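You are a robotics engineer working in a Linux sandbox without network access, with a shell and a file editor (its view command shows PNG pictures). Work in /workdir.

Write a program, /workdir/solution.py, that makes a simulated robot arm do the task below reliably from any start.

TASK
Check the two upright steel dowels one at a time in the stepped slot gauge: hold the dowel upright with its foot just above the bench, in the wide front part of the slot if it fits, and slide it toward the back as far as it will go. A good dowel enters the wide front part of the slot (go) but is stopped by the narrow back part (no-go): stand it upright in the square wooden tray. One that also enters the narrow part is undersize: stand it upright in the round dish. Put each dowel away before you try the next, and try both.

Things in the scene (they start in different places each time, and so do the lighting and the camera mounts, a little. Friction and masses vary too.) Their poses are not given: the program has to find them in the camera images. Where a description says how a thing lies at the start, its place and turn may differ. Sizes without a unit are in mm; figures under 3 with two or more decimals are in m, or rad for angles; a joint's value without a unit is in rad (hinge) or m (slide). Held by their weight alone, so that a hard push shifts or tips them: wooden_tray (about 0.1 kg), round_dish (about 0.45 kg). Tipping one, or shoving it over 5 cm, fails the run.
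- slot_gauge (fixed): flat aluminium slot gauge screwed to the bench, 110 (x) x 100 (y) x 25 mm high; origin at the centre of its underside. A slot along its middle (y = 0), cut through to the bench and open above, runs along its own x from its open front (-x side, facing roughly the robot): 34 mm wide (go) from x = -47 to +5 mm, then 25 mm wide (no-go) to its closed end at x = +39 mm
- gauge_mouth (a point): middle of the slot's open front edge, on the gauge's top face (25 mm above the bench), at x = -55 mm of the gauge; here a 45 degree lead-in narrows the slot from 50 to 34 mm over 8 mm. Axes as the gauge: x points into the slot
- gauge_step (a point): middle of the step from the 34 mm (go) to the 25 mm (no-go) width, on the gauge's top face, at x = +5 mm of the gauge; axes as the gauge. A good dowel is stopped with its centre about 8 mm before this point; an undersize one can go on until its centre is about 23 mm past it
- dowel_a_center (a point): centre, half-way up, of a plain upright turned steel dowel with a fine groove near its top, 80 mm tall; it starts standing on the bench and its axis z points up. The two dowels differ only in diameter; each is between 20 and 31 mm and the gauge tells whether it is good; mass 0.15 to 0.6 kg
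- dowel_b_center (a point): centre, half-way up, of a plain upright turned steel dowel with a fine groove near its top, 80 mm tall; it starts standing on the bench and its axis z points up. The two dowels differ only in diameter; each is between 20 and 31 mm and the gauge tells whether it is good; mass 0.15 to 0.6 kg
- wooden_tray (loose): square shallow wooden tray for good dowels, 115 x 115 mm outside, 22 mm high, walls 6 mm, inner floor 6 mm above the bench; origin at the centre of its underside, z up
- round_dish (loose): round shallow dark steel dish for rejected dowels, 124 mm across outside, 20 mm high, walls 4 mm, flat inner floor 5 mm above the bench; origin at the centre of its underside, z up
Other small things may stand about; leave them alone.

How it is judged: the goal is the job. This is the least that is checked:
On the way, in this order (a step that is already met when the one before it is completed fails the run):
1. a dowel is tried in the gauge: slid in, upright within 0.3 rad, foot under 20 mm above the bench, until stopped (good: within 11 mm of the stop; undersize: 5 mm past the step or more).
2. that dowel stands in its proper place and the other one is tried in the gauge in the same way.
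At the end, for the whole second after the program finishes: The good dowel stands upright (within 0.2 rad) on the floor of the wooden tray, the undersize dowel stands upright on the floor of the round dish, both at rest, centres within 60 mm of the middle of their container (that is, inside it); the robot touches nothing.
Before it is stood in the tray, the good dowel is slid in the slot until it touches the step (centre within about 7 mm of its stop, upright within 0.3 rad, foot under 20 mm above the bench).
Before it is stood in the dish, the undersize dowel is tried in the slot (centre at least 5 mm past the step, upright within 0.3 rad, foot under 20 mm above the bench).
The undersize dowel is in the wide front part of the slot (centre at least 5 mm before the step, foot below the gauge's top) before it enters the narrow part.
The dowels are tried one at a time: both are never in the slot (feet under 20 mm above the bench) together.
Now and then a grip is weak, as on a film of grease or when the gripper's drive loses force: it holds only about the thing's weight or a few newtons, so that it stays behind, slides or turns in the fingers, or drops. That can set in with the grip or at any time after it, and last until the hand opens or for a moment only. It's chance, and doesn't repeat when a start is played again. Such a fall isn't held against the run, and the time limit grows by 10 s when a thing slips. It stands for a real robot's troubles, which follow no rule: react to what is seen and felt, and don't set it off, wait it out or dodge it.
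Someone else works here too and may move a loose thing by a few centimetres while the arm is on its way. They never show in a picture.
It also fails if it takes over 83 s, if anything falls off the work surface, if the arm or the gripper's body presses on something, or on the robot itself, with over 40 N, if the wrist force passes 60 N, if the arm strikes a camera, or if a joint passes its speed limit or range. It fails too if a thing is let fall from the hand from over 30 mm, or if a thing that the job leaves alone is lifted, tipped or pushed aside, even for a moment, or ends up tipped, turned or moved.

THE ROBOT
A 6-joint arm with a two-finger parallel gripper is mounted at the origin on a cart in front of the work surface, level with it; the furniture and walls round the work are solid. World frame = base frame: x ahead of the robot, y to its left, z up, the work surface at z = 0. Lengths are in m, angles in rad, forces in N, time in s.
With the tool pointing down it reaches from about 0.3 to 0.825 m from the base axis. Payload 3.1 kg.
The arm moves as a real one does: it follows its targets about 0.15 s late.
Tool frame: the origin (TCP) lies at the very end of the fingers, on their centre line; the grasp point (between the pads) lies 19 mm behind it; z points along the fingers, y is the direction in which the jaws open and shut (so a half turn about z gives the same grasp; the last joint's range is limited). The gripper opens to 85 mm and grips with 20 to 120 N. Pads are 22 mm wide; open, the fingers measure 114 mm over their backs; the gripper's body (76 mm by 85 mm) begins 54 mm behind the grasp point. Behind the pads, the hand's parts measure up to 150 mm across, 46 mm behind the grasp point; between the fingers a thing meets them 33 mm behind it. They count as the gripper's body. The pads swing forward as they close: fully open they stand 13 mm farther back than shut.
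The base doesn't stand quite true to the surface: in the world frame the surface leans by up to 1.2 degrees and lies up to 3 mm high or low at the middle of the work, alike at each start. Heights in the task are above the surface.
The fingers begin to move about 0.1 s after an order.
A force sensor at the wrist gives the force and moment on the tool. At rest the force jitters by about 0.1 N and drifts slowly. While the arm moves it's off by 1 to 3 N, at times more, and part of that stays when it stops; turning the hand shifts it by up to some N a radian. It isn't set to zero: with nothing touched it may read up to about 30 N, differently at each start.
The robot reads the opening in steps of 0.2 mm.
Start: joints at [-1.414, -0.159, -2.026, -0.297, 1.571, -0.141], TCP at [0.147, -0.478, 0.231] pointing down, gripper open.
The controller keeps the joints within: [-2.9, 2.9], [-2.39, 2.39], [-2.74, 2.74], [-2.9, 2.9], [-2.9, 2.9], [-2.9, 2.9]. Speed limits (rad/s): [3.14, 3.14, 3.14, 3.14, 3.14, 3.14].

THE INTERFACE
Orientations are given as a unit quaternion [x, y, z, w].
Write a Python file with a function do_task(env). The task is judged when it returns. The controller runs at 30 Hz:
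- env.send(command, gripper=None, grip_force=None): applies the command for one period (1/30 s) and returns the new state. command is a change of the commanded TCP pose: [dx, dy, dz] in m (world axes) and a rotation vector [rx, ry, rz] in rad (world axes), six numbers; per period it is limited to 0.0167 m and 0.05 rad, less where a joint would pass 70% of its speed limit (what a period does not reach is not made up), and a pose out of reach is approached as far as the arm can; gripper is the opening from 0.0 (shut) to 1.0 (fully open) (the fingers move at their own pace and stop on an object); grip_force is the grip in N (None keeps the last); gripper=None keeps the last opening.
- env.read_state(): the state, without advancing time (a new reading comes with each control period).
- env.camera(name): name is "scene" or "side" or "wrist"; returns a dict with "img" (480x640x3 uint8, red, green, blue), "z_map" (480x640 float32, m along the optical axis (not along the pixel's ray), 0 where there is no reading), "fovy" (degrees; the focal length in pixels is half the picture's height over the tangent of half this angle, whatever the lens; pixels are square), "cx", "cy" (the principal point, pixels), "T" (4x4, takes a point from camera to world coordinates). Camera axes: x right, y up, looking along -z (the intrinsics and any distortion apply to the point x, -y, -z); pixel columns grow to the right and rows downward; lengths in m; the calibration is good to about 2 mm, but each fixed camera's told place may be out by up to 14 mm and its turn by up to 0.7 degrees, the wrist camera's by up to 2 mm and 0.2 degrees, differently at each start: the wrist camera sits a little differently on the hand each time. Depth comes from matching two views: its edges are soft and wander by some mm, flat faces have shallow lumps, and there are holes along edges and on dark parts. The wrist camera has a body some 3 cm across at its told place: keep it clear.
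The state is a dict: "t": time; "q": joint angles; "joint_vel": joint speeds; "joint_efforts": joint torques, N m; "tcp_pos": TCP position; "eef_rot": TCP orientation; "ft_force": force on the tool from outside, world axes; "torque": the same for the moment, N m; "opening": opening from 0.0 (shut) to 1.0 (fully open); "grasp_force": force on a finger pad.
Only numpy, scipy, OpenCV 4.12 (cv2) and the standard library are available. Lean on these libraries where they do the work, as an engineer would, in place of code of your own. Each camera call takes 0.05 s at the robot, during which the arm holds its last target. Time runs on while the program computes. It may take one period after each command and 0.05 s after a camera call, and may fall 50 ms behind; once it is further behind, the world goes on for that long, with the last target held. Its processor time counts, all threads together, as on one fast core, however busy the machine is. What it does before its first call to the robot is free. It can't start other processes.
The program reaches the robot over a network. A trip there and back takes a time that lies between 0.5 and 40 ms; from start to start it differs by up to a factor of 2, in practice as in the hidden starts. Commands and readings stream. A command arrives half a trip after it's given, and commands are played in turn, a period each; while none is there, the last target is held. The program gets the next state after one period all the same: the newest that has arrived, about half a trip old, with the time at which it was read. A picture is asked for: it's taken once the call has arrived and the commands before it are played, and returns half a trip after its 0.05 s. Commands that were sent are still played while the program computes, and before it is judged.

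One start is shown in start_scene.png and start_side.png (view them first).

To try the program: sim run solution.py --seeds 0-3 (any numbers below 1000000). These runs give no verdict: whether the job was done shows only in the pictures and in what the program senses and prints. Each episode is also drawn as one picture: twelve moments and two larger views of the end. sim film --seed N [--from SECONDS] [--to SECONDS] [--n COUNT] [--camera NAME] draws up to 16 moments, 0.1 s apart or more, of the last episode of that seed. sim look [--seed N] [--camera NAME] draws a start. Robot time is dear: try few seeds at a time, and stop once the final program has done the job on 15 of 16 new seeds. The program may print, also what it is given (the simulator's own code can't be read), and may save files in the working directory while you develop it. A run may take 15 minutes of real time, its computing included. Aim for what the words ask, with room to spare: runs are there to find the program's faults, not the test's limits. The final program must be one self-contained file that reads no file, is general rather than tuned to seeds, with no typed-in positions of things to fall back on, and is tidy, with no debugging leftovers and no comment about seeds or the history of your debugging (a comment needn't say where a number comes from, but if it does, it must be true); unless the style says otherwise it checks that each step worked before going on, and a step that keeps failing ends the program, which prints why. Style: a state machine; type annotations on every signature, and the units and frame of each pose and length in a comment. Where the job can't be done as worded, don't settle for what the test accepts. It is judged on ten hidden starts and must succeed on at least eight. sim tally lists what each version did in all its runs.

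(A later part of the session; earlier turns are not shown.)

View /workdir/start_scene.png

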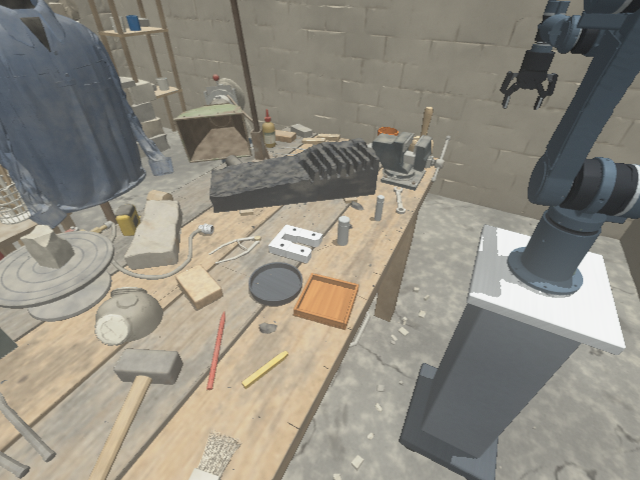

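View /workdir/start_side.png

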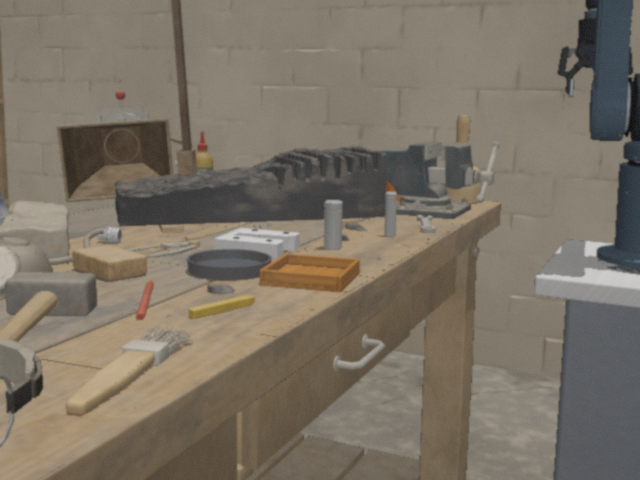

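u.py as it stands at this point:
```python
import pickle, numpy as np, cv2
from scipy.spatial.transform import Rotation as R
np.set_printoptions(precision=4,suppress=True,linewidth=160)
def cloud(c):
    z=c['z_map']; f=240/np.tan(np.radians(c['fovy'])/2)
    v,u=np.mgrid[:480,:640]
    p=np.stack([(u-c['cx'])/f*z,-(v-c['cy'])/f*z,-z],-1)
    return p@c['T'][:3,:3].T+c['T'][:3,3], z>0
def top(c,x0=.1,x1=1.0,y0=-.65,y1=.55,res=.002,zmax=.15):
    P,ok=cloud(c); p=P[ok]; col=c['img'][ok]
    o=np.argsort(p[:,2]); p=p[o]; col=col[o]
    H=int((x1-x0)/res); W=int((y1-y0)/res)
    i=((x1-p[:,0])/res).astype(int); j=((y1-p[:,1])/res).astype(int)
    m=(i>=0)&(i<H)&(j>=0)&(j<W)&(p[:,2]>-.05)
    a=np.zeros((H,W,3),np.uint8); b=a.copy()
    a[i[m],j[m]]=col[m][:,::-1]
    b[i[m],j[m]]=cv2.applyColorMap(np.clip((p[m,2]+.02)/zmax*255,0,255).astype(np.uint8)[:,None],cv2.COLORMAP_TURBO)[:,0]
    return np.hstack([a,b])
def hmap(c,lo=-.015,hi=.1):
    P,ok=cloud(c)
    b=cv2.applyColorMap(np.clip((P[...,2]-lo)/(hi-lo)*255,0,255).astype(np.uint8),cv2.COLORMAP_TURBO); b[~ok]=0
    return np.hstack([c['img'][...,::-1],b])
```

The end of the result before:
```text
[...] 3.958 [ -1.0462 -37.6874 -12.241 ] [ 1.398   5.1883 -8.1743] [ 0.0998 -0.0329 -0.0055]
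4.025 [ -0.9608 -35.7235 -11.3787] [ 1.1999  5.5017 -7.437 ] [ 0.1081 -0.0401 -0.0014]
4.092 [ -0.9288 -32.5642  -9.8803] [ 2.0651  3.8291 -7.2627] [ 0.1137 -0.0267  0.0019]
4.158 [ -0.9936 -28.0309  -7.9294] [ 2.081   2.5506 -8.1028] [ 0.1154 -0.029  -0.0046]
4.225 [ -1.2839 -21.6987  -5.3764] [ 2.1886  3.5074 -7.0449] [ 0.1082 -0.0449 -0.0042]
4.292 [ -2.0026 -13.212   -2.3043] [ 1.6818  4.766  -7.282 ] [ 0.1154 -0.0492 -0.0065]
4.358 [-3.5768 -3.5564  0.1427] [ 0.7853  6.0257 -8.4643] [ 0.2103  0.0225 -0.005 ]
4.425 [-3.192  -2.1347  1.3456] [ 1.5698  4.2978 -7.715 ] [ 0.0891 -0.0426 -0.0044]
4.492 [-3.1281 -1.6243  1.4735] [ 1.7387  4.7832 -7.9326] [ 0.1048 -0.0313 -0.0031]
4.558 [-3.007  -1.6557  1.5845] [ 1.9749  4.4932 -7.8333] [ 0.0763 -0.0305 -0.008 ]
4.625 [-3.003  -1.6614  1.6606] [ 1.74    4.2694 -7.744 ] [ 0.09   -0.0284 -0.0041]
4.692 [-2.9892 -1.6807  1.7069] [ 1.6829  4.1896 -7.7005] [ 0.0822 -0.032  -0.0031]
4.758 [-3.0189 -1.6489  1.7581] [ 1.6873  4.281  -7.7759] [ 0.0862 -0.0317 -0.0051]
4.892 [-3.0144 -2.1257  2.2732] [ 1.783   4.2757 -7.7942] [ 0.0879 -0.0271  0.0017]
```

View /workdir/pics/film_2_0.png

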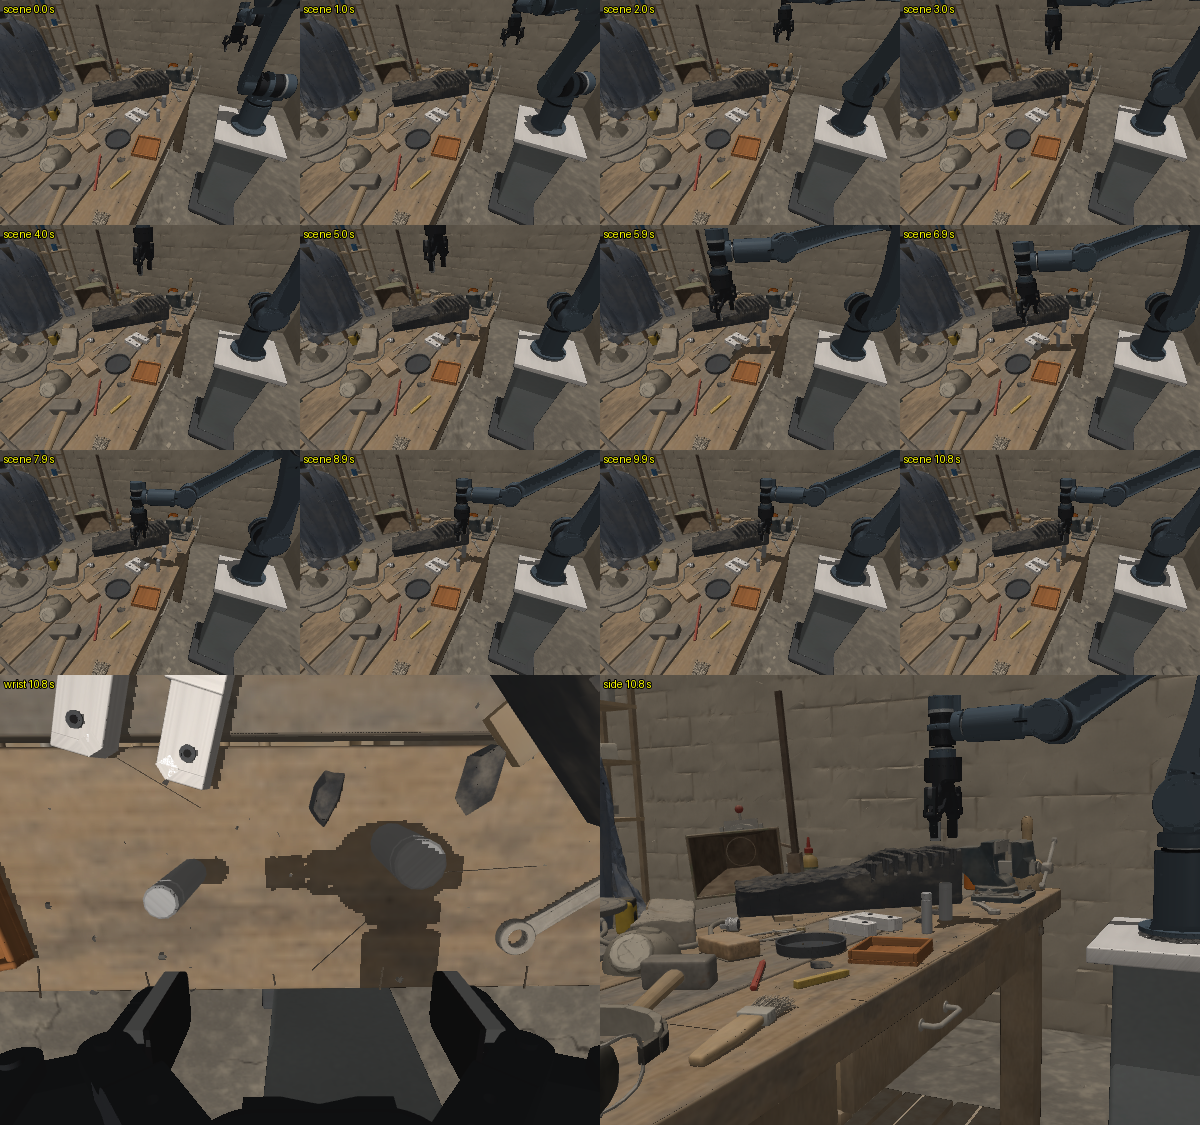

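```bash
cd /workdir; cat > per.py <<'E'
from __future__ import annotations
from dataclasses import dataclass
from typing import Any, Callable
import cv2, numpy as np
from scipy import ndimage, optimize
from scipy.spatial.transform import Rotation
Array=np.ndarray
CELL=0.003
def gauge_heights(x,y):
    half=np.where(x<0.005,0.017+np.maximum(-0.047-x,0),0.0125)
    slot=(x<0.039)&(abs(y)<half)
    return 0.025*((abs(x)<0.055)&(abs(y)<0.05)&~slot)
def tray_heights(x,y):
    r=np.maximum(abs(x),abs(y)); return np.select([r<0.0515,r<0.0575],[0.006,0.022])
def dish_heights(x,y):
    r=np.hypot(x,y); return np.select([r<0.058,r<0.062],[0.005,0.020])
class Shape:
    HALF=0.09; STEP=0.0005
    def __init__(s,name,fn,yaws):
        s.name=name; s.yaws=yaws
        a=np.arange(-s.HALF,s.HALF+s.STEP/2,s.STEP); x,y=np.meshgrid(a,a,indexing='ij')
        sharp=fn(x,y); s.model=ndimage.gaussian_filter(sharp,0.0015/s.STEP)
        s.outline=(ndimage.distance_transform_edt(sharp==0)*s.STEP<(0.018 if name=='gauge' else 0.008)).astype(float)
        k=np.arange(-30,31)*CELL; g=np.stack(np.meshgrid(k,k,indexing='ij'),-1)
        s.t=[(s.sample(s.model,g,[0,0,w]).astype('f'),s.sample(s.outline,g,[0,0,w]).astype('f')) for w in yaws]
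    def sample(s,img,xy,pose):
        d=xy-pose[:2]; c,n=np.cos(pose[2]),np.sin(pose[2])
        l=np.stack([c*d[...,0]+n*d[...,1],c*d[...,1]-n*d[...,0]])
        return ndimage.map_coordinates(img,(l+s.HALF)/s.STEP,order=1)
    def find(s,p,centre,reach):
        n=int((reach+s.HALF)/CELL)*2+1; lo=centre-n*CELL/2
        ij=np.floor((p[:,:2]-lo)/CELL).astype(int); m=((ij>=0)&(ij<n)).all(1); p=p[m]; idx=ij[m,0]*n+ij[m,1]
        z=np.clip(p[:,2],0,0.035)
        cnt=np.bincount(idx,minlength=n*n).reshape(n,n); h=(np.bincount(idx,z,n*n).reshape(n,n)/np.maximum(cnt,1)).astype('f'); v=(cnt>0).astype('f')
        best=(np.inf,)
        cc=lambda a,b: cv2.matchTemplate(a,b,cv2.TM_CCORR)
        for w,(t,o) in zip(s.yaws,s.t):
            e=cc(v,o*t*t); full=(o*t*t).sum()
            cost=(cc(h*h,o)-2*cc(h,o*t)+e)/np.maximum(e,1e-6); cost[e<0.35*full]=np.inf
            i=np.unravel_index(cost.argmin(),cost.shape)
            if cost[i]<best[0]: best=(cost[i],np.r_[lo+(np.array(i)+30.5)*CELL,w],e[i]/full)
        if len(best)==1: return None
        pose=best[1]; m=s.sample(s.outline,p[:,:2],pose)>.5; xy=p[m,:2]; z=z[m]; k=max(1,len(z)//6000); xy=xy[::k]; z=z[::k]
        r=optimize.least_squares(lambda q:s.sample(s.model,xy,q)-z,pose,x_scale=[.001,.001,.02],loss='soft_l1',f_scale=.003,max_nfev=20)
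        return r.x,best[0],best[2],np.sqrt(np.mean(r.fun**2))
SH=[Shape('gauge',gauge_heights,np.radians(np.arange(-80,81,8))),Shape('tray',tray_heights,np.radians(np.arange(0,90,6))),Shape('dish',dish_heights,np.zeros(1))]
E
cat > a2.py <<'E'
from u import *
from per import *
import time
d=pickle.load(open('d/s1_0.pkl','rb'))
n=np.array([-.0179,-.0062,1]);n/=np.linalg.norm(n); Rb=R.align_vectors([n],[[0,0,1]])[0].as_matrix(); o=np.array([0,0,-.0012-.0179*.5-.0062*.15])
for c,s in d['w']:
    P,ok=cloud(c); hand=ok&(c['z_map']<.16); ok&=~cv2.dilate(hand.astype('u1'),np.ones((17,17))).astype(bool)
    p=(P[ok]-o)@Rb; p=p[p[:,2]>-.03]
    for sh in SH:
        t=time.process_time(); r=sh.find(p,np.array([.55,.15]),.35); print(sh.name,r,round(time.process_time()-t,3))
    print()
E
python3 a2.py
```

```text
gauge (array([ 0.5814,  0.1674, -0.298 ]), np.float32(0.058363285), np.float32(0.9999949), np.float64(0.0033266779956539184)) 0.841
tray (array([0.4292, 0.3534, 0.1864]), np.float32(0.18171905), np.float32(0.8921612), np.float64(0.003843677169863689)) 0.288
dish (array([ 0.5822,  0.3665, -0.1492]), np.float32(0.15200603), np.float32(0.5993661), np.float64(0.003235766444018476)) 0.261

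gauge (array([ 0.5812,  0.1676, -0.292 ]), np.float32(0.033262093), np.float32(0.9999959), np.float64(0.002476187911729485)) 0.631
tray (array([0.4286, 0.3539, 0.1843]), np.float32(0.15743779), np.float32(0.9975442), np.float64(0.0031116953868993193)) 0.328
dish (array([ 0.5825,  0.3659, -0.0502]), np.float32(0.12549086), np.float32(0.99957997), np.float64(0.002476283141552735)) 1.026

gauge (array([ 0.5817,  0.1662, -0.2775]), np.float32(0.08415909), np.float32(0.9999999), np.float64(0.004428378822369364)) 0.695
tray (array([0.4291, 0.3529, 0.1856]), np.float32(0.1721112), np.float32(0.98686653), np.float64(0.0029544110287130663)) 0.273
dish (array([ 0.5824,  0.3635, -0.0064]), np.float32(0.12029039), np.float32(0.9968462), np.float64(0.002000747826013032)) 0.161

gauge (array([ 0.5813,  0.1667, -0.2861]), np.float32(0.053516597), np.float32(1.0), np.float64(0.0025243759302373634)) 0.75
tray (array([0.4295, 0.3527, 0.1836]), np.float32(0.15034881), np.float32(0.4373607), np.float64(0.0034305010075435663)) 0.356
dish (array([ 0.5818,  0.3648, -0.0209]), np.float32(0.15870379), np.float32(0.58013177), np.float64(0.0035240467417085456)) 0.198

gauge (array([ 0.58  ,  0.1675, -0.2884]), np.float32(0.07799859), np.float32(0.45964277), np.float64(0.003941632238562941)) 0.544
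tray (array([ 0.3781, -0.1652,  0.4942]), np.float32(0.5859748), np.float32(0.3564477), np.float64(0.006087568373237094)) 0.375
dish (array([ 0.3746, -0.1665,  0.0195]), np.float32(0.59015447), np.float32(0.35623568), np.float64(0.004730254630464881)) 0.246
```

```bash
cd /workdir; cat > p2.py <<'E'
import pickle, numpy as np, os, glob
from scipy.spatial.transform import Rotation as R
n=np.array([-.0179,-.0062,1]);n/=np.linalg.norm(n); Rb=R.align_vectors([n],[[0,0,1]])[0]; o=np.array([0,0,-.0008-.0179*.5-.0062*.15])
def down(yaw): return Rb*R.from_euler('z',yaw)*R.from_euler('x',np.pi)
def do_task(env):
    s=env.read_state(); log=[]; d={'w':[]}; tag=''
    cp=s['tcp_pos'].copy(); cr=R.from_quat(s['eef_rot'])
    def step(v,**k):
        nonlocal s,cp
        s=env.send(v,**k); cp=cp+v[:3]; log.append((tag,cp,s))
    def hold(n,**k):
        for _ in range(n): step(np.zeros(6),**k)
    def move(p,r,T,h=12):
        nonlocal cr
        p=Rb.apply(p)+o; n=int(T*30); dp=p-cp; dr=(r*cr.inv()).as_rotvec()
        u=np.linspace(0,1,n+1); u=u*u*(3-2*u)
        for k in np.diff(u): step(np.r_[dp*k,dr*k])
        cr=r; hold(h)
        print(tag,np.round(s['t'],2),np.round((s['tcp_pos']-p)*1000,2),np.round((R.from_quat(s['eef_rot'])*r.inv()).as_rotvec(),4),s['ft_force'].round(2),s['opening']*85,s['grasp_force'])
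    def snap(): d['w'].append((env.camera('wrist'),env.read_state()))
    def push(dirn,v,F,L):
        f0=s['ft_force'].copy(); dirn=Rb.apply(dirn)
        for i in range(int(L/v*30)):
            step(np.r_[dirn*v/30,0,0,0])
            if np.linalg.norm(s['ft_force']-f0)>F: break
        hold(15)
    w=-.286; g=np.array([.5813,.1667,0]); ex=np.array([np.cos(w),np.sin(w),0]); ez=np.array([0,0,1.])
    move([.42,-.25,.3],down(-.6),1.4,0)
    move([.474,.003,.11],down(w),1.4,20); cp=s['tcp_pos'].copy(); cr=R.from_quat(s['eef_rot']); snap()
    move([.4755,.0035,.04],down(w),1); snap()
    tag='close'; hold(30,gripper=0.,grip_force=60); snap()
    tag='lift'; move([.4755,.0035,.08],down(w),.7); snap()
    tag='carry'; move(g-.064*ex+.08*ez,down(w),1.4); snap()
    move(g-.064*ex+.046*ez,down(w),.7); snap()
    tag='slide'; push(ex,.02,8,.08); snap()
    tag='back'; move(g-.025*ex+.046*ez,down(w),.7); snap()
    tag='side'; push(np.cross(ez,ex),.006,6,.008)
    tag='back'; move(g-.025*ex+.046*ez,down(w),.4)
    tag='down'; push(-ez,.012,6,.012); snap()
    tag='open'; hold(20,gripper=.7); move(g-.025*ex+.13*ez,down(w),.8); snap()
    d['log']=log
    pickle.dump(d,open(f'/workdir/d/s2_{len(glob.glob("/workdir/d/s2_*"))}.pkl','wb'))
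E
sim run p2.py --seeds 0; python3 -c "
from u import *
d=pickle.load(open('d/s2_0.pkl','rb'))
a=[cv2.resize(hmap(w[0],hi=.14),None,fx=.7,fy=.7) for w in d['w']]
cv2.imwrite('m.png',np.vstack([np.hstack(a[i:i+2]) for i in range(0,10,2)]))
for i,(t,cp,s) in enumerate(d['log']):
  if t in('close','lift','side','down','open') and i%2==0 or t=='slide' and (i%4==0 or s['t']>12): print(t,round(s['t'],2),(s['tcp_pos']-cp)*1000,s['ft_force'].round(1),s['torque'].round(2),round(s['opening']*85,1),round(s['grasp_force'],1))
"
```

View /workdir/m.png

```text
seed 0: ran (22.11 s)
  peaks (forces smoothed over 0.04 s; joint_speed as a share of its limit): {'wrist_N': 15.43, 'joint_speed': 0.25}
  printed:
     1.4 [-12.97  -8.82   0.87] [-0.0106 -0.0059 -0.0232] [ 2.58  6.44 -8.15] 85.03981264637001 0.0
     3.47 [-2.61 -2.71  1.89] [-0.0062 -0.0061 -0.0049] [ 1.88  4.52 -7.78] 85.03981264637001 0.0
     4.92 [ 0.04 -0.07  0.07] [-0.0007 -0.0002  0.0001] [ 1.71  4.46 -7.68] 85.03981264637001 0.0
    lift 7.16 [-0.65  0.11 -0.84] [ 0.0002  0.0017 -0.0008] [  1.89   4.87 -12.06] 28.523770491803276 59.480552673339844
    carry 9.02 [ 0.26 -1.23 -0.18] [-0.0009  0.0002 -0.002 ] [  1.78   4.24 -12.06] 28.523770491803276 59.67150628566742
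    carry 10.19 [ 0.12 -0.07  0.11] [-0.0008 -0.0004  0.0003] [  1.96   4.56 -11.98] 28.523770491803276 59.65782344341278
    back 15.25 [-0.    0.16 -0.09] [0.0004 0.0003 0.0003] [  1.91   4.48 -12.2 ] 28.523770491803276 59.72330868244171
    back 17.48 [ 0.03  1.76 -1.01] [-0.0011  0.0016  0.0017] [  2.08   4.43 -12.74] 28.523770491803276 59.96344327926636
    open 20.74 [-1.05  0.24 -1.7 ] [-0.0002  0.0031  0.0008] [ 1.69  4.53 -8.03] 59.527868852459015 0.0
seed 0 drawn, picture: /workdir/pics/film_3_0.png
1 run
close 5.03 [ 0.0236 -0.0185  0.0299] [ 1.7  4.5 -7.8] [ 0.1  -0.    0.01] 85.0 0.0
close 5.09 [ 0.0243 -0.0069  0.0033] [ 1.7  4.5 -7.8] [ 0.09 -0.    0.01] 85.0 0.0
close 5.16 [ 0.0071 -0.0174 -0.0181] [ 1.5  4.3 -7.9] [0.09 0.   0.02] 78.3 0.0
close 5.22 [ 0.0096  0.022  -0.0262] [ 1.7  4.4 -7.7] [0.09 0.   0.01] 69.4 0.0
close 5.29 [ 0.0036  0.0248 -0.0489] [ 1.7  4.4 -7.6] [ 0.09 -0.    0.01] 60.1 0.0
close 5.36 [-0.0219  0.0361 -0.0702] [ 1.7  4.5 -7.5] [ 0.09 -0.    0.01] 50.1 0.0
close 5.42 [-0.0068  0.0332 -0.0677] [ 1.7  4.4 -7.7] [ 0.08 -0.    0.01] 39.9 0.0
close 5.49 [-0.1275 -0.9838 -0.0257] [ 0.4  2.5 -3.6] [0.21 0.09 0.01] 29.4 10.4
close 5.56 [ 0.1348 -0.9748  0.227 ] [ 2.   4.  -5.8] [ 0.04 -0.13 -0.  ] 28.5 59.8
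close 5.62 [ 0.1312 -0.9901  0.1854] [ 1.9  4.1 -6.1] [ 0.05 -0.07  0.  ] 28.5 59.8
close 5.69 [ 0.1589 -0.988   0.2018] [ 2.   4.  -6.1] [ 0.05 -0.05  0.01] 28.5 59.8
close 5.76 [ 0.1311 -0.9894  0.1927] [ 2.1  3.7 -6.4] [-0.   -0.06  0.01] 28.5 59.8
close 5.83 [ 0.1939 -1.0288  0.2326] [ 1.7  3.7 -6.1] [-0.    0.03  0.01] 28.5 59.8
close 5.89 [ 0.1787 -1.0489  0.2038] [ 1.1  3.9 -5.6] [0.   0.13 0.02] 28.5 59.9
close 5.96 [ 0.1805 -1.0528  0.194 ] [ 1.   3.9 -5.6] [-0.07  0.16  0.02] 28.5 60.0
lift 6.09 [ 0.2135 -1.0633 -0.0595] [ 1.1  3.9 -5.3] [-0.08  0.2   0.01] 28.5 60.0
lift 6.16 [ 0.1907 -1.0506 -2.033 ] [ 1.7  4.  -4.5] [-0.06  0.03  0.03] 28.5 60.1
lift 6.22 [ 0.2748 -1.0351 -5.51  ] [ 1.8  3.8 -4.3] [-0.09  0.01  0.03] 28.5 60.1
lift 6.29 [ -0.9074  -0.8559 -10.1306] [ 2.3  3.8 -9.1] [ 0.04 -0.23  0.01] 28.5 59.9
lift 6.36 [ -2.9297  -0.4666 -14.651 ] [  1.2   4.4 -14.1] [0.09 0.07 0.01] 28.5 59.6
lift 6.42 [ -3.242   -0.0396 -16.0899] [  1.6   4.4 -12.8] [ 0.09 -0.07  0.01] 28.5 59.5
lift 6.49 [ -4.2224   0.3708 -17.107 ] [  0.8   4.6 -13.3] [0.1  0.02 0.01] 28.5 59.5
lift 6.56 [ -4.5055   0.5935 -16.9302] [  0.5   3.4 -12.7] [0.09 0.   0.  ] 28.5 59.5
lift 6.62 [ -4.1869   0.6162 -15.3596] [  1.6   4.6 -12. ] [ 0.09 -0.03  0.01] 28.5 59.5
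lift 6.69 [ -3.9683   0.5994 -13.0093] [  2.9   4.7 -12.2] [0.1  0.   0.01] 28.5 59.5
lift 6.76 [-3.0237  0.4637 -8.9196] [  1.7   4.3 -11.8] [ 0.09 -0.01  0.01] 28.5 59.5
lift 6.83 [-1.9249  0.3    -4.8321] [  2.5   4.3 -11.7] [ 0.09 -0.03  0.01] 28.5 59.5
lift 6.89 [-1.4089  0.2339 -2.7306] [  2.    4.5 -11.5] [ 0.1  -0.02  0.01] 28.5 59.5
lift 6.96 [-1.2408  0.2132 -1.8764] [  1.7   4.5 -12.2] [ 0.1  -0.01  0.01] 28.5 59.5
lift 7.03 [-1.071   0.1605 -1.4383] [  1.9   4.5 -12.4] [ 0.09 -0.01  0.01] 28.5 59.5
lift 7.09 [-0.8132  0.1432 -1.0457] [  1.7   4.7 -12.3] [ 0.09 -0.    0.02] 28.5 59.5
lift 7.16 [-0.6509  0.1086 -0.8358] [  1.9   4.9 -12.1] [ 0.09 -0.    0.01] 28.5 59.5
slide 10.28 [-0.5837  0.1178  0.0095] [  2.    4.4 -12.1] [ 0.09 -0.01  0.01] 28.5 59.7
slide 10.42 [-3.3908  0.8304 -0.7943] [  1.9   4.3 -11.8] [ 0.06 -0.01  0.01] 28.5 59.7
slide 10.55 [-6.1621  1.6869 -2.7029] [  1.6   4.4 -12.9] [0.09 0.06 0.  ] 28.5 59.7
slide 10.68 [-4.2719  2.4978 -0.7089] [  2.6   4.4 -11.2] [ 0.11 -0.04  0.01] 28.5 59.7
slide 10.82 [-3.7572  1.8288 -0.5674] [  1.6   3.9 -12.3] [0.09 0.   0.01] 28.5 59.7
slide 10.95 [-3.2912  1.2666 -0.3719] [  2.2   4.3 -12.5] [ 0.09 -0.    0.01] 28.5 59.7
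slide 11.08 [-3.0664  0.9364 -0.2978] [  1.9   4.2 -12.9] [ 0.09 -0.    0.01] 28.5 59.7
slide 11.22 [-2.9809  0.9339 -0.2449] [  1.4   4.9 -13. ] [ 0.11 -0.    0.01] 28.5 59.7
slide 11.35 [-2.9475  0.9079 -0.2098] [  1.4   4.4 -12.4] [0.09 0.   0.01] 28.5 59.7
slide 11.48 [-2.952   0.8997 -0.215 ] [  1.8   4.6 -13. ] [0.09 0.   0.01] 28.5 59.7
slide 11.62 [-2.9433  0.8713 -0.2285] [  1.6   4.4 -12.3] [0.1  0.   0.02] 28.5 59.7
slide 11.75 [-2.9644  0.8755 -0.2545] [  2.1   4.  -12.2] [ 0.09 -0.    0.  ] 28.5 59.7
slide 11.88 [-2.9396  0.8892 -0.2094] [  1.8   4.2 -12.7] [ 0.09 -0.01  0.01] 28.5 59.7
slide 12.02 [-2.9511  0.8801 -0.2342] [  2.    4.2 -12.8] [ 0.08 -0.01  0.01] 28.5 59.7
slide 12.05 [-2.9392  0.8793 -0.2069] [  1.9   4.6 -12.9] [ 0.09 -0.    0.02] 28.5 59.7
slide 12.08 [-2.9405  0.8395 -0.2304] [  2.2   4.5 -12.6] [0.09 0.   0.01] 28.5 59.7
slide 12.12 [-2.9368  0.8742 -0.2249] [  2.1   4.4 -12.3] [ 0.09 -0.01  0.01] 28.5 59.7
slide 12.15 [-2.9526  0.8486 -0.24  ] [  2.4   4.4 -12.5] [ 0.09 -0.01  0.  ] 28.5 59.7
slide 12.18 [-2.9596  0.8726 -0.2462] [  2.1   4.5 -12.3] [0.09 0.   0.01] 28.5 59.7
slide 12.22 [-2.9573  0.8858 -0.2198] [  1.9   4.4 -12.2] [0.09 0.   0.01] 28.5 59.7
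slide 12.25 [-2.9515  0.8543 -0.2374] [  1.9   5.  -12.4] [ 0.1  -0.    0.01] 28.5 59.7
slide 12.28 [-2.9467  0.8533 -0.2245] [  1.7   4.8 -12.5] [0.1  0.01 0.01] 28.5 59.7
slide 12.32 [-2.9459  0.8549 -0.2285] [  1.9   4.8 -12.5] [ 0.1  -0.    0.01] 28.5 59.7
slide 12.35 [-2.9472  0.8631 -0.2217] [  2.    4.9 -12.4] [0.1  0.01 0.01] 28.5 59.7
slide 12.38 [-2.9433  0.8663 -0.2294] [  1.6   4.9 -12.3] [ 0.1  -0.    0.01] 28.5 59.7
slide 12.42 [-2.9495  0.864  -0.2344] [  1.3   5.  -12.4] [0.1  0.   0.02] 28.5 59.7
slide 12.45 [-2.9268  0.845  -0.1964] [  1.3   4.7 -12. ] [ 0.09 -0.    0.01] 28.5 59.7
slide 12.48 [-2.9569  0.8455 -0.2309] [  1.7   4.9 -12.2] [ 0.09 -0.01  0.01] 28.5 59.7
slide 12.52 [-2.9448  0.8268 -0.2134] [  1.9   5.  -12.5] [ 0.09 -0.01  0.01] 28.5 59.7
slide 12.55 [-2.9363  0.8429 -0.2204] [  1.9   4.9 -12.1] [ 0.1  -0.01  0.01] 28.5 59.7
slide 12.58 [-2.9277  0.8211 -0.2032] [  2.    4.8 -12.4] [ 0.09 -0.01  0.  ] 28.5 59.7
slide 12.62 [-2.9479  0.8493 -0.2172] [  1.8   4.8 -12. ] [ 0.1  -0.    0.01] 28.5 59.7
slide 12.65 [-2.9261  0.8186 -0.2141] [  2.    4.7 -12.2] [ 0.1  -0.01  0.01] 28.5 59.7
slide 12.68 [-2.9196  0.8221 -0.2151] [  1.8   4.3 -12.5] [ 0.09 -0.01  0.01] 28.5 59.7
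slide 12.72 [-2.9404  0.8488 -0.2218] [  1.7   4.4 -12.5] [ 0.09 -0.    0.01] 28.5 59.7
slide 12.75 [-2.9458  0.8383 -0.2286] [  1.5   4.5 -12. ] [ 0.1  -0.01  0.02] 28.5 59.7
slide 12.78 [-2.9393  0.8144 -0.2176] [  1.7   4.8 -12.2] [ 0.11 -0.01  0.01] 28.5 59.7
slide 12.82 [-2.9175  0.8173 -0.1893] [  1.9   4.5 -12.5] [ 0.1  -0.01  0.01] 28.5 59.7
slide 12.85 [-2.9314  0.8364 -0.2137] [  1.8   4.6 -12.2] [ 0.1  -0.01  0.01] 28.5 59.7
slide 12.88 [-2.9401  0.8239 -0.2452] [  1.7   4.7 -12.2] [ 0.1  -0.01  0.01] 28.5 59.7
slide 12.92 [-2.9508  0.8315 -0.2471] [  1.9   4.3 -12.5] [ 0.09 -0.01  0.01] 28.5 59.7
slide 12.95 [-2.9462  0.8155 -0.2362] [  1.9   4.2 -12.1] [ 0.09 -0.01  0.01] 28.5 59.7
slide 12.98 [-2.945   0.8007 -0.2292] [  2.    4.1 -12.1] [ 0.09 -0.01  0.01] 28.5 59.7
slide 13.02 [-2.9349  0.8616 -0.2141] [  2.3   3.8 -12.4] [ 0.06 -0.01  0.01] 28.5 59.7
slide 13.05 [-2.9289  0.9211 -0.198 ] [  2.1   4.2 -12.2] [ 0.09 -0.01  0.  ] 28.5 59.7
slide 13.08 [-2.9482  0.9365 -0.211 ] [  2.5   4.6 -12.1] [ 0.11 -0.01  0.01] 28.5 59.7
slide 13.12 [-2.9535  0.9268 -0.2272] [  1.7   4.8 -12.1] [ 0.1  -0.    0.01] 28.5 59.7
slide 13.15 [-2.9384  0.9107 -0.2082] [  2.3   4.3 -12.3] [ 0.09 -0.01  0.01] 28.5 59.7
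slide 13.18 [-2.9786  0.9468 -0.2474] [  1.9   4.7 -12.1] [ 0.1  -0.01  0.01] 28.5 59.7
slide 13.22 [-2.9489  0.9435 -0.2009] [  1.8   4.4 -12.1] [ 0.09 -0.01  0.01] 28.5 59.7
slide 13.25 [-2.966   0.9222 -0.247 ] [  1.9   4.5 -12.4] [0.08 0.   0.01] 28.5 59.7
slide 13.28 [-2.9588  0.9114 -0.2387] [  1.7   4.3 -12.7] [ 0.08 -0.    0.01] 28.5 59.7
slide 13.32 [-2.9501  0.914  -0.2281] [  1.9   4.1 -12.4] [0.09 0.   0.01] 28.5 59.7
slide 13.35 [-2.9527  0.921  -0.2254] [  2.    4.4 -12.2] [0.09 0.   0.01] 28.5 59.7
slide 13.38 [-2.9444  0.9084 -0.2051] [  1.8   4.4 -12.5] [0.09 0.   0.02] 28.5 59.7
slide 13.42 [-2.97    0.8998 -0.2483] [  1.8   4.8 -12.2] [0.09 0.   0.01] 28.5 59.7
slide 13.45 [-2.9721  0.92   -0.2409] [  0.9   4.8 -11.5] [0.08 0.19 0.01] 28.5 59.7
slide 13.48 [-3.2378  1.0222 -0.4175] [ -2.    4.5 -11. ] [0.02 0.73 0.01] 28.5 59.7
slide 13.52 [-3.6663  1.1853 -0.7978] [ -3.3   4.5 -10.7] [-0.03  1.03  0.02] 28.5 59.8
slide 13.55 [-4.1275  1.3393 -1.2086] [ -4.8   4.  -10.4] [-0.09  1.4   0.02] 28.5 59.8
slide 13.58 [-4.5528  1.5412 -1.5227] [-6.6  3.  -9.6] [-0.25  1.83  0.01] 28.5 59.9
slide 13.62 [-4.3682  1.5412 -1.8835] [-8.4  2.8 -9.3] [-0.31  2.21  0.01] 28.5 60.0
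slide 13.65 [-4.2403  1.596  -2.2291] [-9.8  1.5 -8.7] [-0.54  2.5   0.  ] 28.5 60.1
slide 13.68 [-4.1435  1.6282 -2.5011] [-10.3   0.7  -8.4] [-0.78  2.67  0.01] 28.5 60.1
slide 13.72 [-4.0289  1.5803 -2.7719] [-11.3   1.9  -8.4] [-0.48  2.83  0.01] 28.5 60.1
slide 13.75 [-3.9544  1.5565 -2.9278] [-11.8   1.6  -7.8] [-0.51  2.97  0.01] 28.5 60.1
slide 13.78 [-3.9514  1.5896 -3.0308] [-12.1   0.7  -7.5] [-0.73  3.05  0.  ] 28.5 60.2
slide 13.82 [-3.9233  1.6094 -3.098 ] [-12.3   0.8  -7.6] [-0.68  3.08  0.01] 28.5 60.2
slide 13.85 [-3.903   1.5745 -3.1448] [-12.5   1.1  -7.5] [-0.62  3.12  0.01] 28.5 60.2
slide 13.88 [-3.8883  1.5622 -3.1516] [-12.6   0.8  -7.5] [-0.69  3.16  0.01] 28.5 60.2
slide 13.92 [-3.9071  1.5938 -3.1915] [-12.9   0.8  -7.2] [-0.7   3.19  0.  ] 28.5 60.2
slide 13.95 [-3.8507  1.5734 -3.1387] [-13.    0.9  -7.1] [-0.68  3.22  0.01] 28.5 60.2
slide 13.98 [-3.8756  1.5708 -3.1956] [-13.    0.8  -7. ] [-0.7   3.23  0.01] 28.5 60.2
slide 14.02 [-3.8647  1.5699 -3.1558] [-13.    0.8  -7. ] [-0.7   3.24  0.01] 28.5 60.2
slide 14.05 [-3.842   1.5766 -3.1446] [-13.2   0.9  -7.1] [-0.69  3.25  0.01] 28.5 60.2
slide 14.08 [-3.8917  1.5868 -3.1853] [-13.1   0.8  -7. ] [-0.7   3.24  0.01] 28.5 60.2
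side 15.35 [-0.1111 -0.0723 -0.1324] [  1.9   4.3 -12.2] [ 0.09 -0.01  0.01] 28.5 59.7
side 15.42 [-0.2176 -0.4548 -0.1093] [  1.8   4.3 -12.2] [ 0.08 -0.01  0.  ] 28.5 59.7
side 15.48 [-0.4085 -0.6614 -0.1503] [  1.8   4.4 -12.1] [ 0.08 -0.    0.01] 28.5 59.7
side 15.55 [-0.5962 -0.7823 -0.1358] [  1.8   4.1 -12.4] [ 0.08 -0.    0.01] 28.5 59.7
side 15.62 [-0.7927 -0.8635 -0.1335] [  2.3   4.3 -12.1] [ 0.09 -0.01  0.01] 28.5 59.7
side 15.68 [-1.0374 -0.8802 -0.1473] [  2.3   4.4 -12.4] [ 0.09 -0.01  0.01] 28.5 59.7
side 15.75 [-1.2664 -0.9632 -0.1669] [  2.4   4.3 -12.4] [ 0.09 -0.01  0.01] 28.5 59.7
side 15.82 [-1.4763 -0.9796 -0.1647] [  2.1   4.4 -12.3] [ 0.09 -0.01  0.01] 28.5 59.7
side 15.88 [-1.7031 -1.0462 -0.1783] [  2.2   4.5 -12.4] [ 0.1  -0.01  0.01] 28.5 59.7
side 15.95 [-1.6838 -1.2469 -0.0629] [  1.9   4.5 -12.8] [0.06 0.01 0.01] 28.5 59.7
side 16.02 [-0.8094 -1.8006  0.8773] [  0.6   2.4 -12.2] [-0.4   0.25 -0.  ] 28.5 59.8
side 16.08 [-0.2569 -2.3363  1.311 ] [  0.1   0.5 -12.4] [-0.81  0.46 -0.  ] 28.5 59.8
side 16.15 [ 0.0609 -2.7564  1.1981] [ -0.5  -0.9 -11.8] [-1.1   0.57 -0.  ] 28.5 60.0
side 16.22 [ 0.3015 -2.9866  1.0216] [ -0.9  -2.  -11.5] [-1.31  0.65 -0.01] 28.5 60.0
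side 16.28 [ 0.4466 -2.9656  0.943 ] [ -0.9  -2.5 -11.1] [-1.43  0.62 -0.01] 28.5 60.1
side 16.35 [ 0.5029 -2.9782  0.8511] [ -1.1  -2.7 -10.9] [-1.49  0.65 -0.01] 28.5 60.1
side 16.42 [ 0.5113 -2.9933  0.8092] [ -1.2  -2.9 -10.9] [-1.5   0.66 -0.01] 28.5 60.1
side 16.48 [ 0.526  -2.974   0.8089] [ -1.1  -2.8 -11. ] [-1.51  0.67 -0.02] 28.5 60.1
side 16.55 [ 0.5001 -2.9741  0.7667] [ -1.3  -2.7 -10.9] [-1.51  0.68 -0.01] 28.5 60.1
side 16.62 [ 0.5246 -2.9937  0.7771] [ -1.3  -2.8 -10.8] [-1.51  0.68 -0.01] 28.5 60.1
side 16.68 [ 0.5466 -2.9808  0.8109] [ -1.3  -2.7 -10.9] [-1.51  0.69 -0.01] 28.5 60.1
down 17.55 [-0.3265  1.1882 -0.5254] [  1.7   4.3 -13. ] [0.06 0.03 0.01] 28.5 60.0
down 17.62 [-0.3761  0.8554  0.3383] [  1.9   4.5 -12.6] [ 0.08 -0.    0.01] 28.5 60.0
down 17.68 [-0.3003  0.5216  1.0768] [  1.2   4.3 -12.8] [0.07 0.03 0.01] 28.5 60.0
down 17.75 [0.1067 0.4159 2.2474] [  1.7   4.4 -12.5] [ 0.09 -0.    0.02] 28.5 60.0
down 17.82 [0.4609 0.2773 3.3305] [  1.7   4.4 -12.4] [0.09 0.01 0.01] 28.5 59.9
down 17.88 [0.8259 0.2682 4.4974] [  1.9   4.8 -12.6] [0.1  0.02 0.01] 28.5 59.9
down 17.95 [1.221  0.3093 5.2341] [  2.1   5.1 -11.6] [ 0.1  -0.03  0.01] 28.5 60.0
down 18.02 [1.0427 0.2079 4.7007] [  1.5   4.7 -12.6] [0.08 0.   0.01] 28.5 60.0
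down 18.08 [0.6496 0.1172 3.9011] [  2.2   4.9 -12.3] [ 0.11 -0.    0.01] 28.5 60.0
down 18.15 [0.2488 0.0416 3.0382] [  1.6   4.5 -12.6] [0.1  0.01 0.01] 28.5 60.0
down 18.22 [0.156  0.0245 2.6183] [  1.6   4.  -12.4] [ 0.09 -0.    0.01] 28.5 60.0
down 18.28 [0.7235 0.1243 3.2406] [ 1.1  4.2 -7.1] [0.   0.24 0.  ] 28.5 60.5
down 18.35 [1.305  0.2451 3.5764] [-0.3  3.8 -1.3] [-0.09  0.53  0.01] 28.5 61.0
down 18.42 [1.829  0.3115 3.5872] [-1.3  3.7  2.3] [-0.14  0.69  0.  ] 28.5 61.4
down 18.48 [2.0744 0.3809 3.5797] [-1.4  3.5  3.2] [-0.16  0.75 -0.01] 28.5 61.5
down 18.55 [2.1978 0.3979 3.6037] [-1.5  3.6  3.8] [-0.17  0.77  0.  ] 28.5 61.5
down 18.62 [2.2158 0.4096 3.5754] [-1.6  3.6  3.9] [-0.18  0.79 -0.  ] 28.5 61.5
down 18.68 [2.2475 0.3907 3.5882] [-1.6  3.6  3.8] [-0.17  0.79 -0.  ] 28.5 61.5
down 18.75 [2.2412 0.4062 3.5786] [-1.5  3.6  3.8] [-0.16  0.79  0.  ] 28.5 61.5
down 18.82 [2.2451 0.4188 3.5882] [-1.6  3.7  3.8] [-0.17  0.79 -0.01] 28.5 61.5
open 18.94 [2.247  0.4053 3.5769] [-1.5  3.5  3.9] [-0.18  0.8   0.  ] 28.5 61.5
open 19.01 [1.9665 0.3788 3.0598] [ 2.5  4.  -6.5] [ 0.1  -0.06  0.01] 31.0 0.0
open 19.07 [0.9797 0.1623 1.2858] [ 1.7  4.1 -8.3] [0.08 0.01 0.01] 40.6 0.0
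open 19.14 [1.0893 0.1998 1.384 ] [ 1.8  4.2 -7.2] [ 0.09 -0.    0.01] 50.5 0.0
open 19.21 [0.9335 0.1523 0.964 ] [ 1.8  4.6 -7.7] [ 0.09 -0.    0.01] 59.0 0.0
open 19.27 [0.9322 0.1734 0.9135] [ 1.8  4.6 -7.7] [ 0.09 -0.01  0.01] 59.5 0.0
open 19.34 [0.8997 0.1795 0.8254] [ 1.9  4.6 -7.8] [ 0.1  -0.    0.01] 59.5 0.0
open 19.41 [0.8857 0.129  0.7738] [ 1.8  4.5 -7.8] [ 0.1  -0.01  0.01] 59.5 0.0
open 19.48 [0.8516 0.1561 0.7155] [ 1.9  4.6 -7.8] [ 0.09 -0.01  0.01] 59.5 0.0
open 19.54 [0.7096 0.1013 0.5959] [ 1.9  4.4 -7.5] [ 0.1  -0.    0.01] 59.5 0.0
open 19.61 [ 0.4511  0.0882 -1.5118] [ 2.2  4.9 -7.7] [ 0.1  -0.01  0.01] 59.5 0.0
open 19.68 [-0.1195  0.0162 -7.248 ] [ 1.8  4.9 -7.9] [ 0.1  -0.01  0.02] 59.5 0.0
open 19.74 [ -1.5465  -0.3072 -15.8556] [ 1.2  4.4 -8.6] [0.09 0.   0.01] 59.5 0.0
open 19.81 [ -2.3428  -0.2187 -22.2006] [ 1.8  4.3 -8.7] [ 0.1  -0.02  0.01] 59.5 0.0
open 19.88 [ -2.9936  -0.343  -26.4653] [ 1.   3.6 -8.9] [ 0.1  -0.02  0.01] 59.5 0.0
open 19.94 [ -4.184   -0.4692 -30.2749] [ 1.2  3.9 -8.6] [ 0.1  -0.    0.01] 59.5 0.0
open 20.01 [ -4.2546  -0.4854 -31.8526] [ 2.   4.6 -8.6] [ 0.1  -0.02  0.01] 59.5 0.0
open 20.07 [ -3.8907  -0.3497 -31.4694] [ 2.5  4.7 -8.6] [ 0.11 -0.02  0.01] 59.5 0.0
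open 20.14 [ -3.643   -0.2827 -29.7856] [ 2.2  3.3 -7.8] [ 0.1  -0.03  0.01] 59.5 0.0
open 20.21 [ -3.4952  -0.2552 -26.6502] [ 1.1  4.3 -6.8] [ 0.09 -0.01  0.01] 59.5 0.0
open 20.27 [ -3.3793  -0.1853 -21.9847] [ 2.4  3.7 -7.5] [ 0.09 -0.02  0.01] 59.5 0.0
open 20.34 [ -3.324   -0.1873 -15.8676] [ 2.   4.2 -7.4] [ 0.09 -0.01  0.01] 59.5 0.0
open 20.41 [-3.0649 -0.1199 -9.9999] [ 1.8  4.8 -7.3] [ 0.09 -0.01  0.01] 59.5 0.0
open 20.48 [-2.4275 -0.0001 -6.094 ] [ 1.7  4.5 -7.2] [ 0.1  -0.03  0.01] 59.5 0.0
open 20.54 [-1.9968  0.0368 -4.1135] [ 2.   4.5 -7.3] [ 0.09 -0.02  0.01] 59.5 0.0
open 20.61 [-1.6838  0.1163 -3.0523] [ 2.3  4.6 -7.8] [ 0.1  -0.01  0.  ] 59.5 0.0
open 20.68 [-1.339   0.1725 -2.2701] [ 2.3  4.6 -8. ] [ 0.1  -0.02  0.01] 59.5 0.0
open 20.74 [-1.0511  0.2418 -1.7006] [ 1.7  4.5 -8. ] [ 0.09 -0.02  0.01] 59.5 0.0
```

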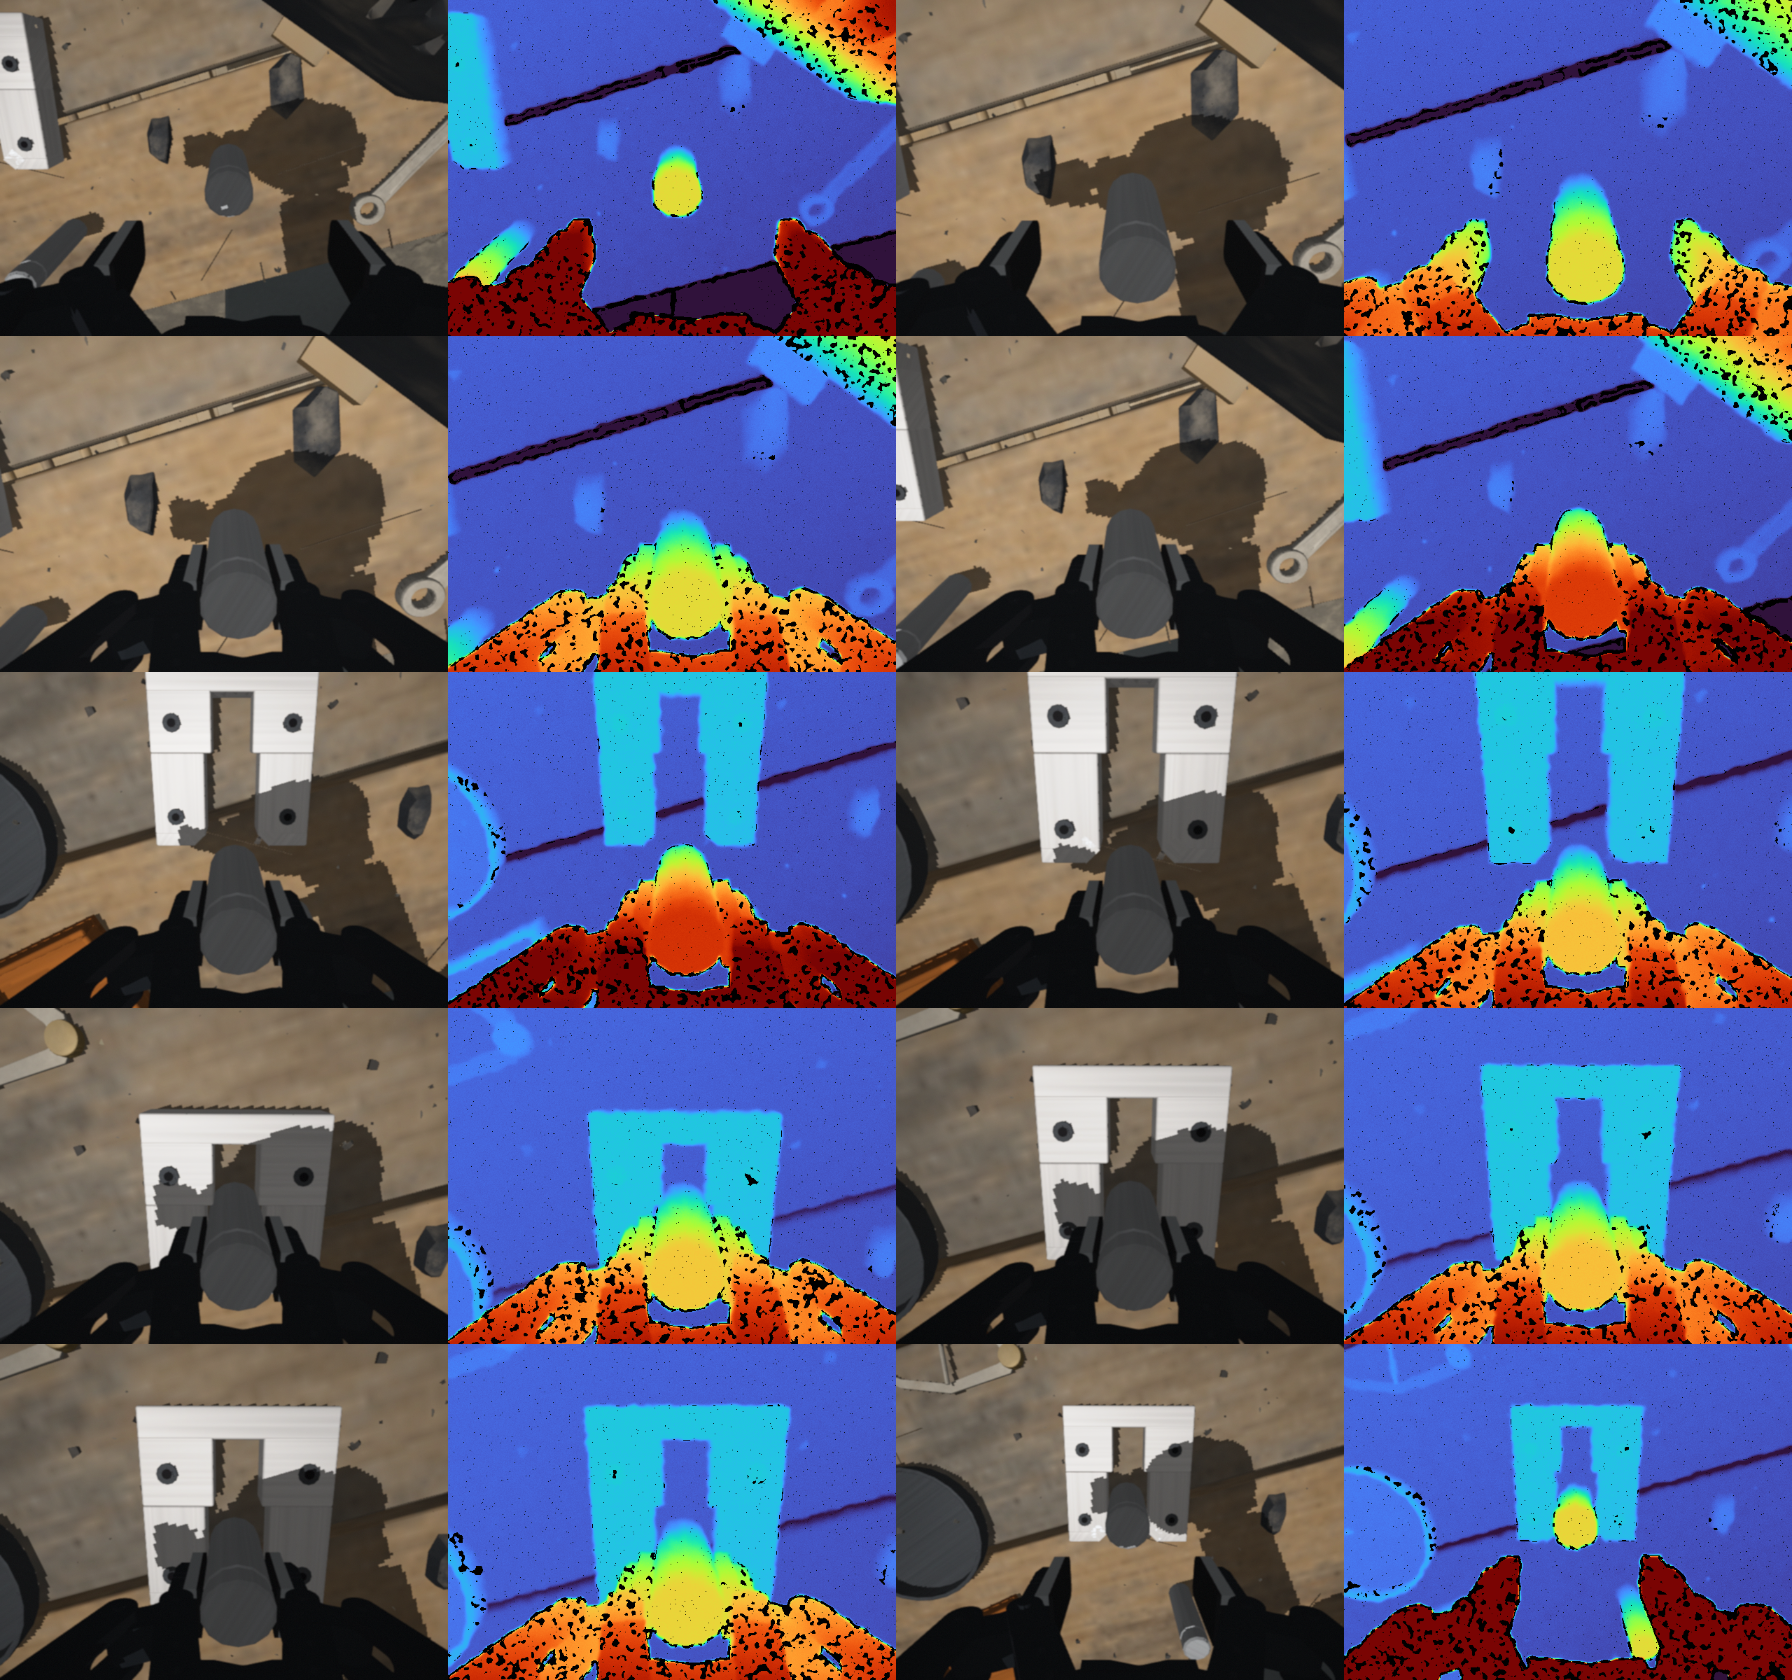

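```bash
cd /workdir; cat > a3.py <<'E'
from u import *
from per import *
import time
d=pickle.load(open('d/s2_0.pkl','rb'))
n=np.array([-.0179,-.0062,1]);n/=np.linalg.norm(n); Rb=R.align_vectors([n],[[0,0,1]])[0].as_matrix(); o=np.array([0,0,-.0008-.0179*.5-.0062*.15])
def sdf(p,c,a,r):
    q=p-c; t=q@a; dr=np.sqrt(np.maximum((q*q).sum(1)-t*t,0))-r; dz=abs(t)-.04
    return np.minimum(np.maximum(dr,dz),0)+np.hypot(np.maximum(dr,0),np.maximum(dz,0))
for c,s in d['w'][2:9]:
    P,ok=cloud(c); W=P[ok]; p=(W-o)@Rb; Rt=R.from_quat(s['eef_rot']); t=Rt.inv().apply(W-s['tcp_pos']); r=s['opening']*.085/2
    m=(abs(t[:,1])<r-.003)&(abs(t[:,0])<.07)&(t[:,2]>-.049)&(t[:,2]<.085)&(p[:,2]>.028)
    q=t[m]; N=len(q); q=q[::N//700]
    f=optimize.least_squares(lambda x:sdf(q,x[:3],np.array([np.sin(x[3]),0,-np.cos(x[3])]),r),[0,0,0,0],x_scale=[.001]*3+[.03],loss='cauchy',f_scale=.001)
    cw=(Rt.apply(f.x[:3])+s['tcp_pos']-o)@Rb
    ok&=~cv2.dilate((ok&((P-o)@Rb[:,2]>.032)).astype('u1'),np.ones((17,17))).astype(bool); p=(P[ok]-o)@Rb
    g=SH[0].find(p,np.array([.58,.167]),.03)
    print(N,f.x[:3]*1000,f.x[3].round(3),(abs(f.fun)<.0015).mean().round(2),cw*1000,g and (g[0],g[1],g[2],R.from_euler('z',-g[0][2]).apply(cw-[*g[0][:2],0])*1000))
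# kinematics
L=[s for f in('d/s1_0.pkl','d/s2_0.pkl') for *_,s in pickle.load(open(f,'rb'))['log']][::5]
q=np.array([s['q'] for s in L]);p=np.array([s['tcp_pos'] for s in L]);Rr=R.from_quat([s['eef_rot'] for s in L])
for i in (0,20,45): print(q[i],p[i],Rr[i].as_matrix()[:,0],Rr[i].as_matrix()[:,2])
E
python3 a3.py
```

```text
11976 [-0.3142  0.1684 -1.006 ] -0.009 0.99 [475.3386   2.3879  41.1969] (array([ 0.6622,  0.1141, -1.2405]), np.float32(0.927599), np.float32(0.35001108), array([  45.076 , -213.0157,   41.1969]))
12998 [-0.5637  0.4479 -0.8013] -0.003 0.98 [474.3318   3.3051  80.168 ] (array([ 0.5796,  0.1674, -0.2915]), np.float32(0.4778025), np.float32(0.35757837), array([ -53.6972, -187.4686,   80.168 ]))
13036 [-0.6592  0.1251 -0.917 ] -0.005 0.98 [519.6577 183.1626  80.7489] (array([ 0.5803,  0.1673, -0.2832]), np.float32(0.05096955), np.float32(0.97388875), array([-62.675 ,  -1.6871,  80.7489]))
12242 [-0.4381  0.4055 -0.9633] -0.002 0.98 [519.4488 184.4495  47.0351] (array([ 0.5804,  0.1671, -0.284 ]), np.float32(0.069229074), np.float32(0.8758706), array([-63.3956,  -0.446 ,  47.0351]))
11995 [-0.8027  0.282  -0.8943] 0.011 0.98 [579.0903 167.4479  43.7937] (array([ 0.5811,  0.1666, -0.2869]), np.float32(0.07924199), np.float32(0.63088423), array([-2.2107,  0.2304, 43.7937]))
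12196 [-0.3392  0.3618 -0.9066] -0.007 0.97 [556.834  173.6288  46.7863] (array([ 0.5816,  0.1666, -0.2898]), np.float32(0.08006629), np.float32(0.8553922), array([-25.7599,  -0.3892,  46.7863]))
11910 [-0.5625  0.3769 -0.9268] -0.001 0.98 [558.9947 173.9841  40.4814] (array([ 0.5817,  0.1665, -0.2864]), np.float32(0.08488345), np.float32(0.8234502), array([-23.8428,   0.729 ,  40.4814]))
[-1.4094 -0.1586 -2.0263 -0.2891  1.5743 -0.141 ] [ 0.1495 -0.4753  0.2296] [ 0.2978 -0.9546 -0.0073] [ 0.0022  0.0083 -1.    ]
[-0.0364 -0.1487 -1.7254 -0.0183  1.5662 -0.0219] [0.5189 0.0504 0.3365] [ 0.9998 -0.0146  0.0123] [ 0.0122 -0.005  -0.9999]
[ 0.1583  0.1371 -1.9503 -0.5239  1.5638  0.1635] [0.5475 0.1569 0.1621] [ 1.     -0.0052  0.0084] [ 0.0083 -0.0058 -0.9999]
```

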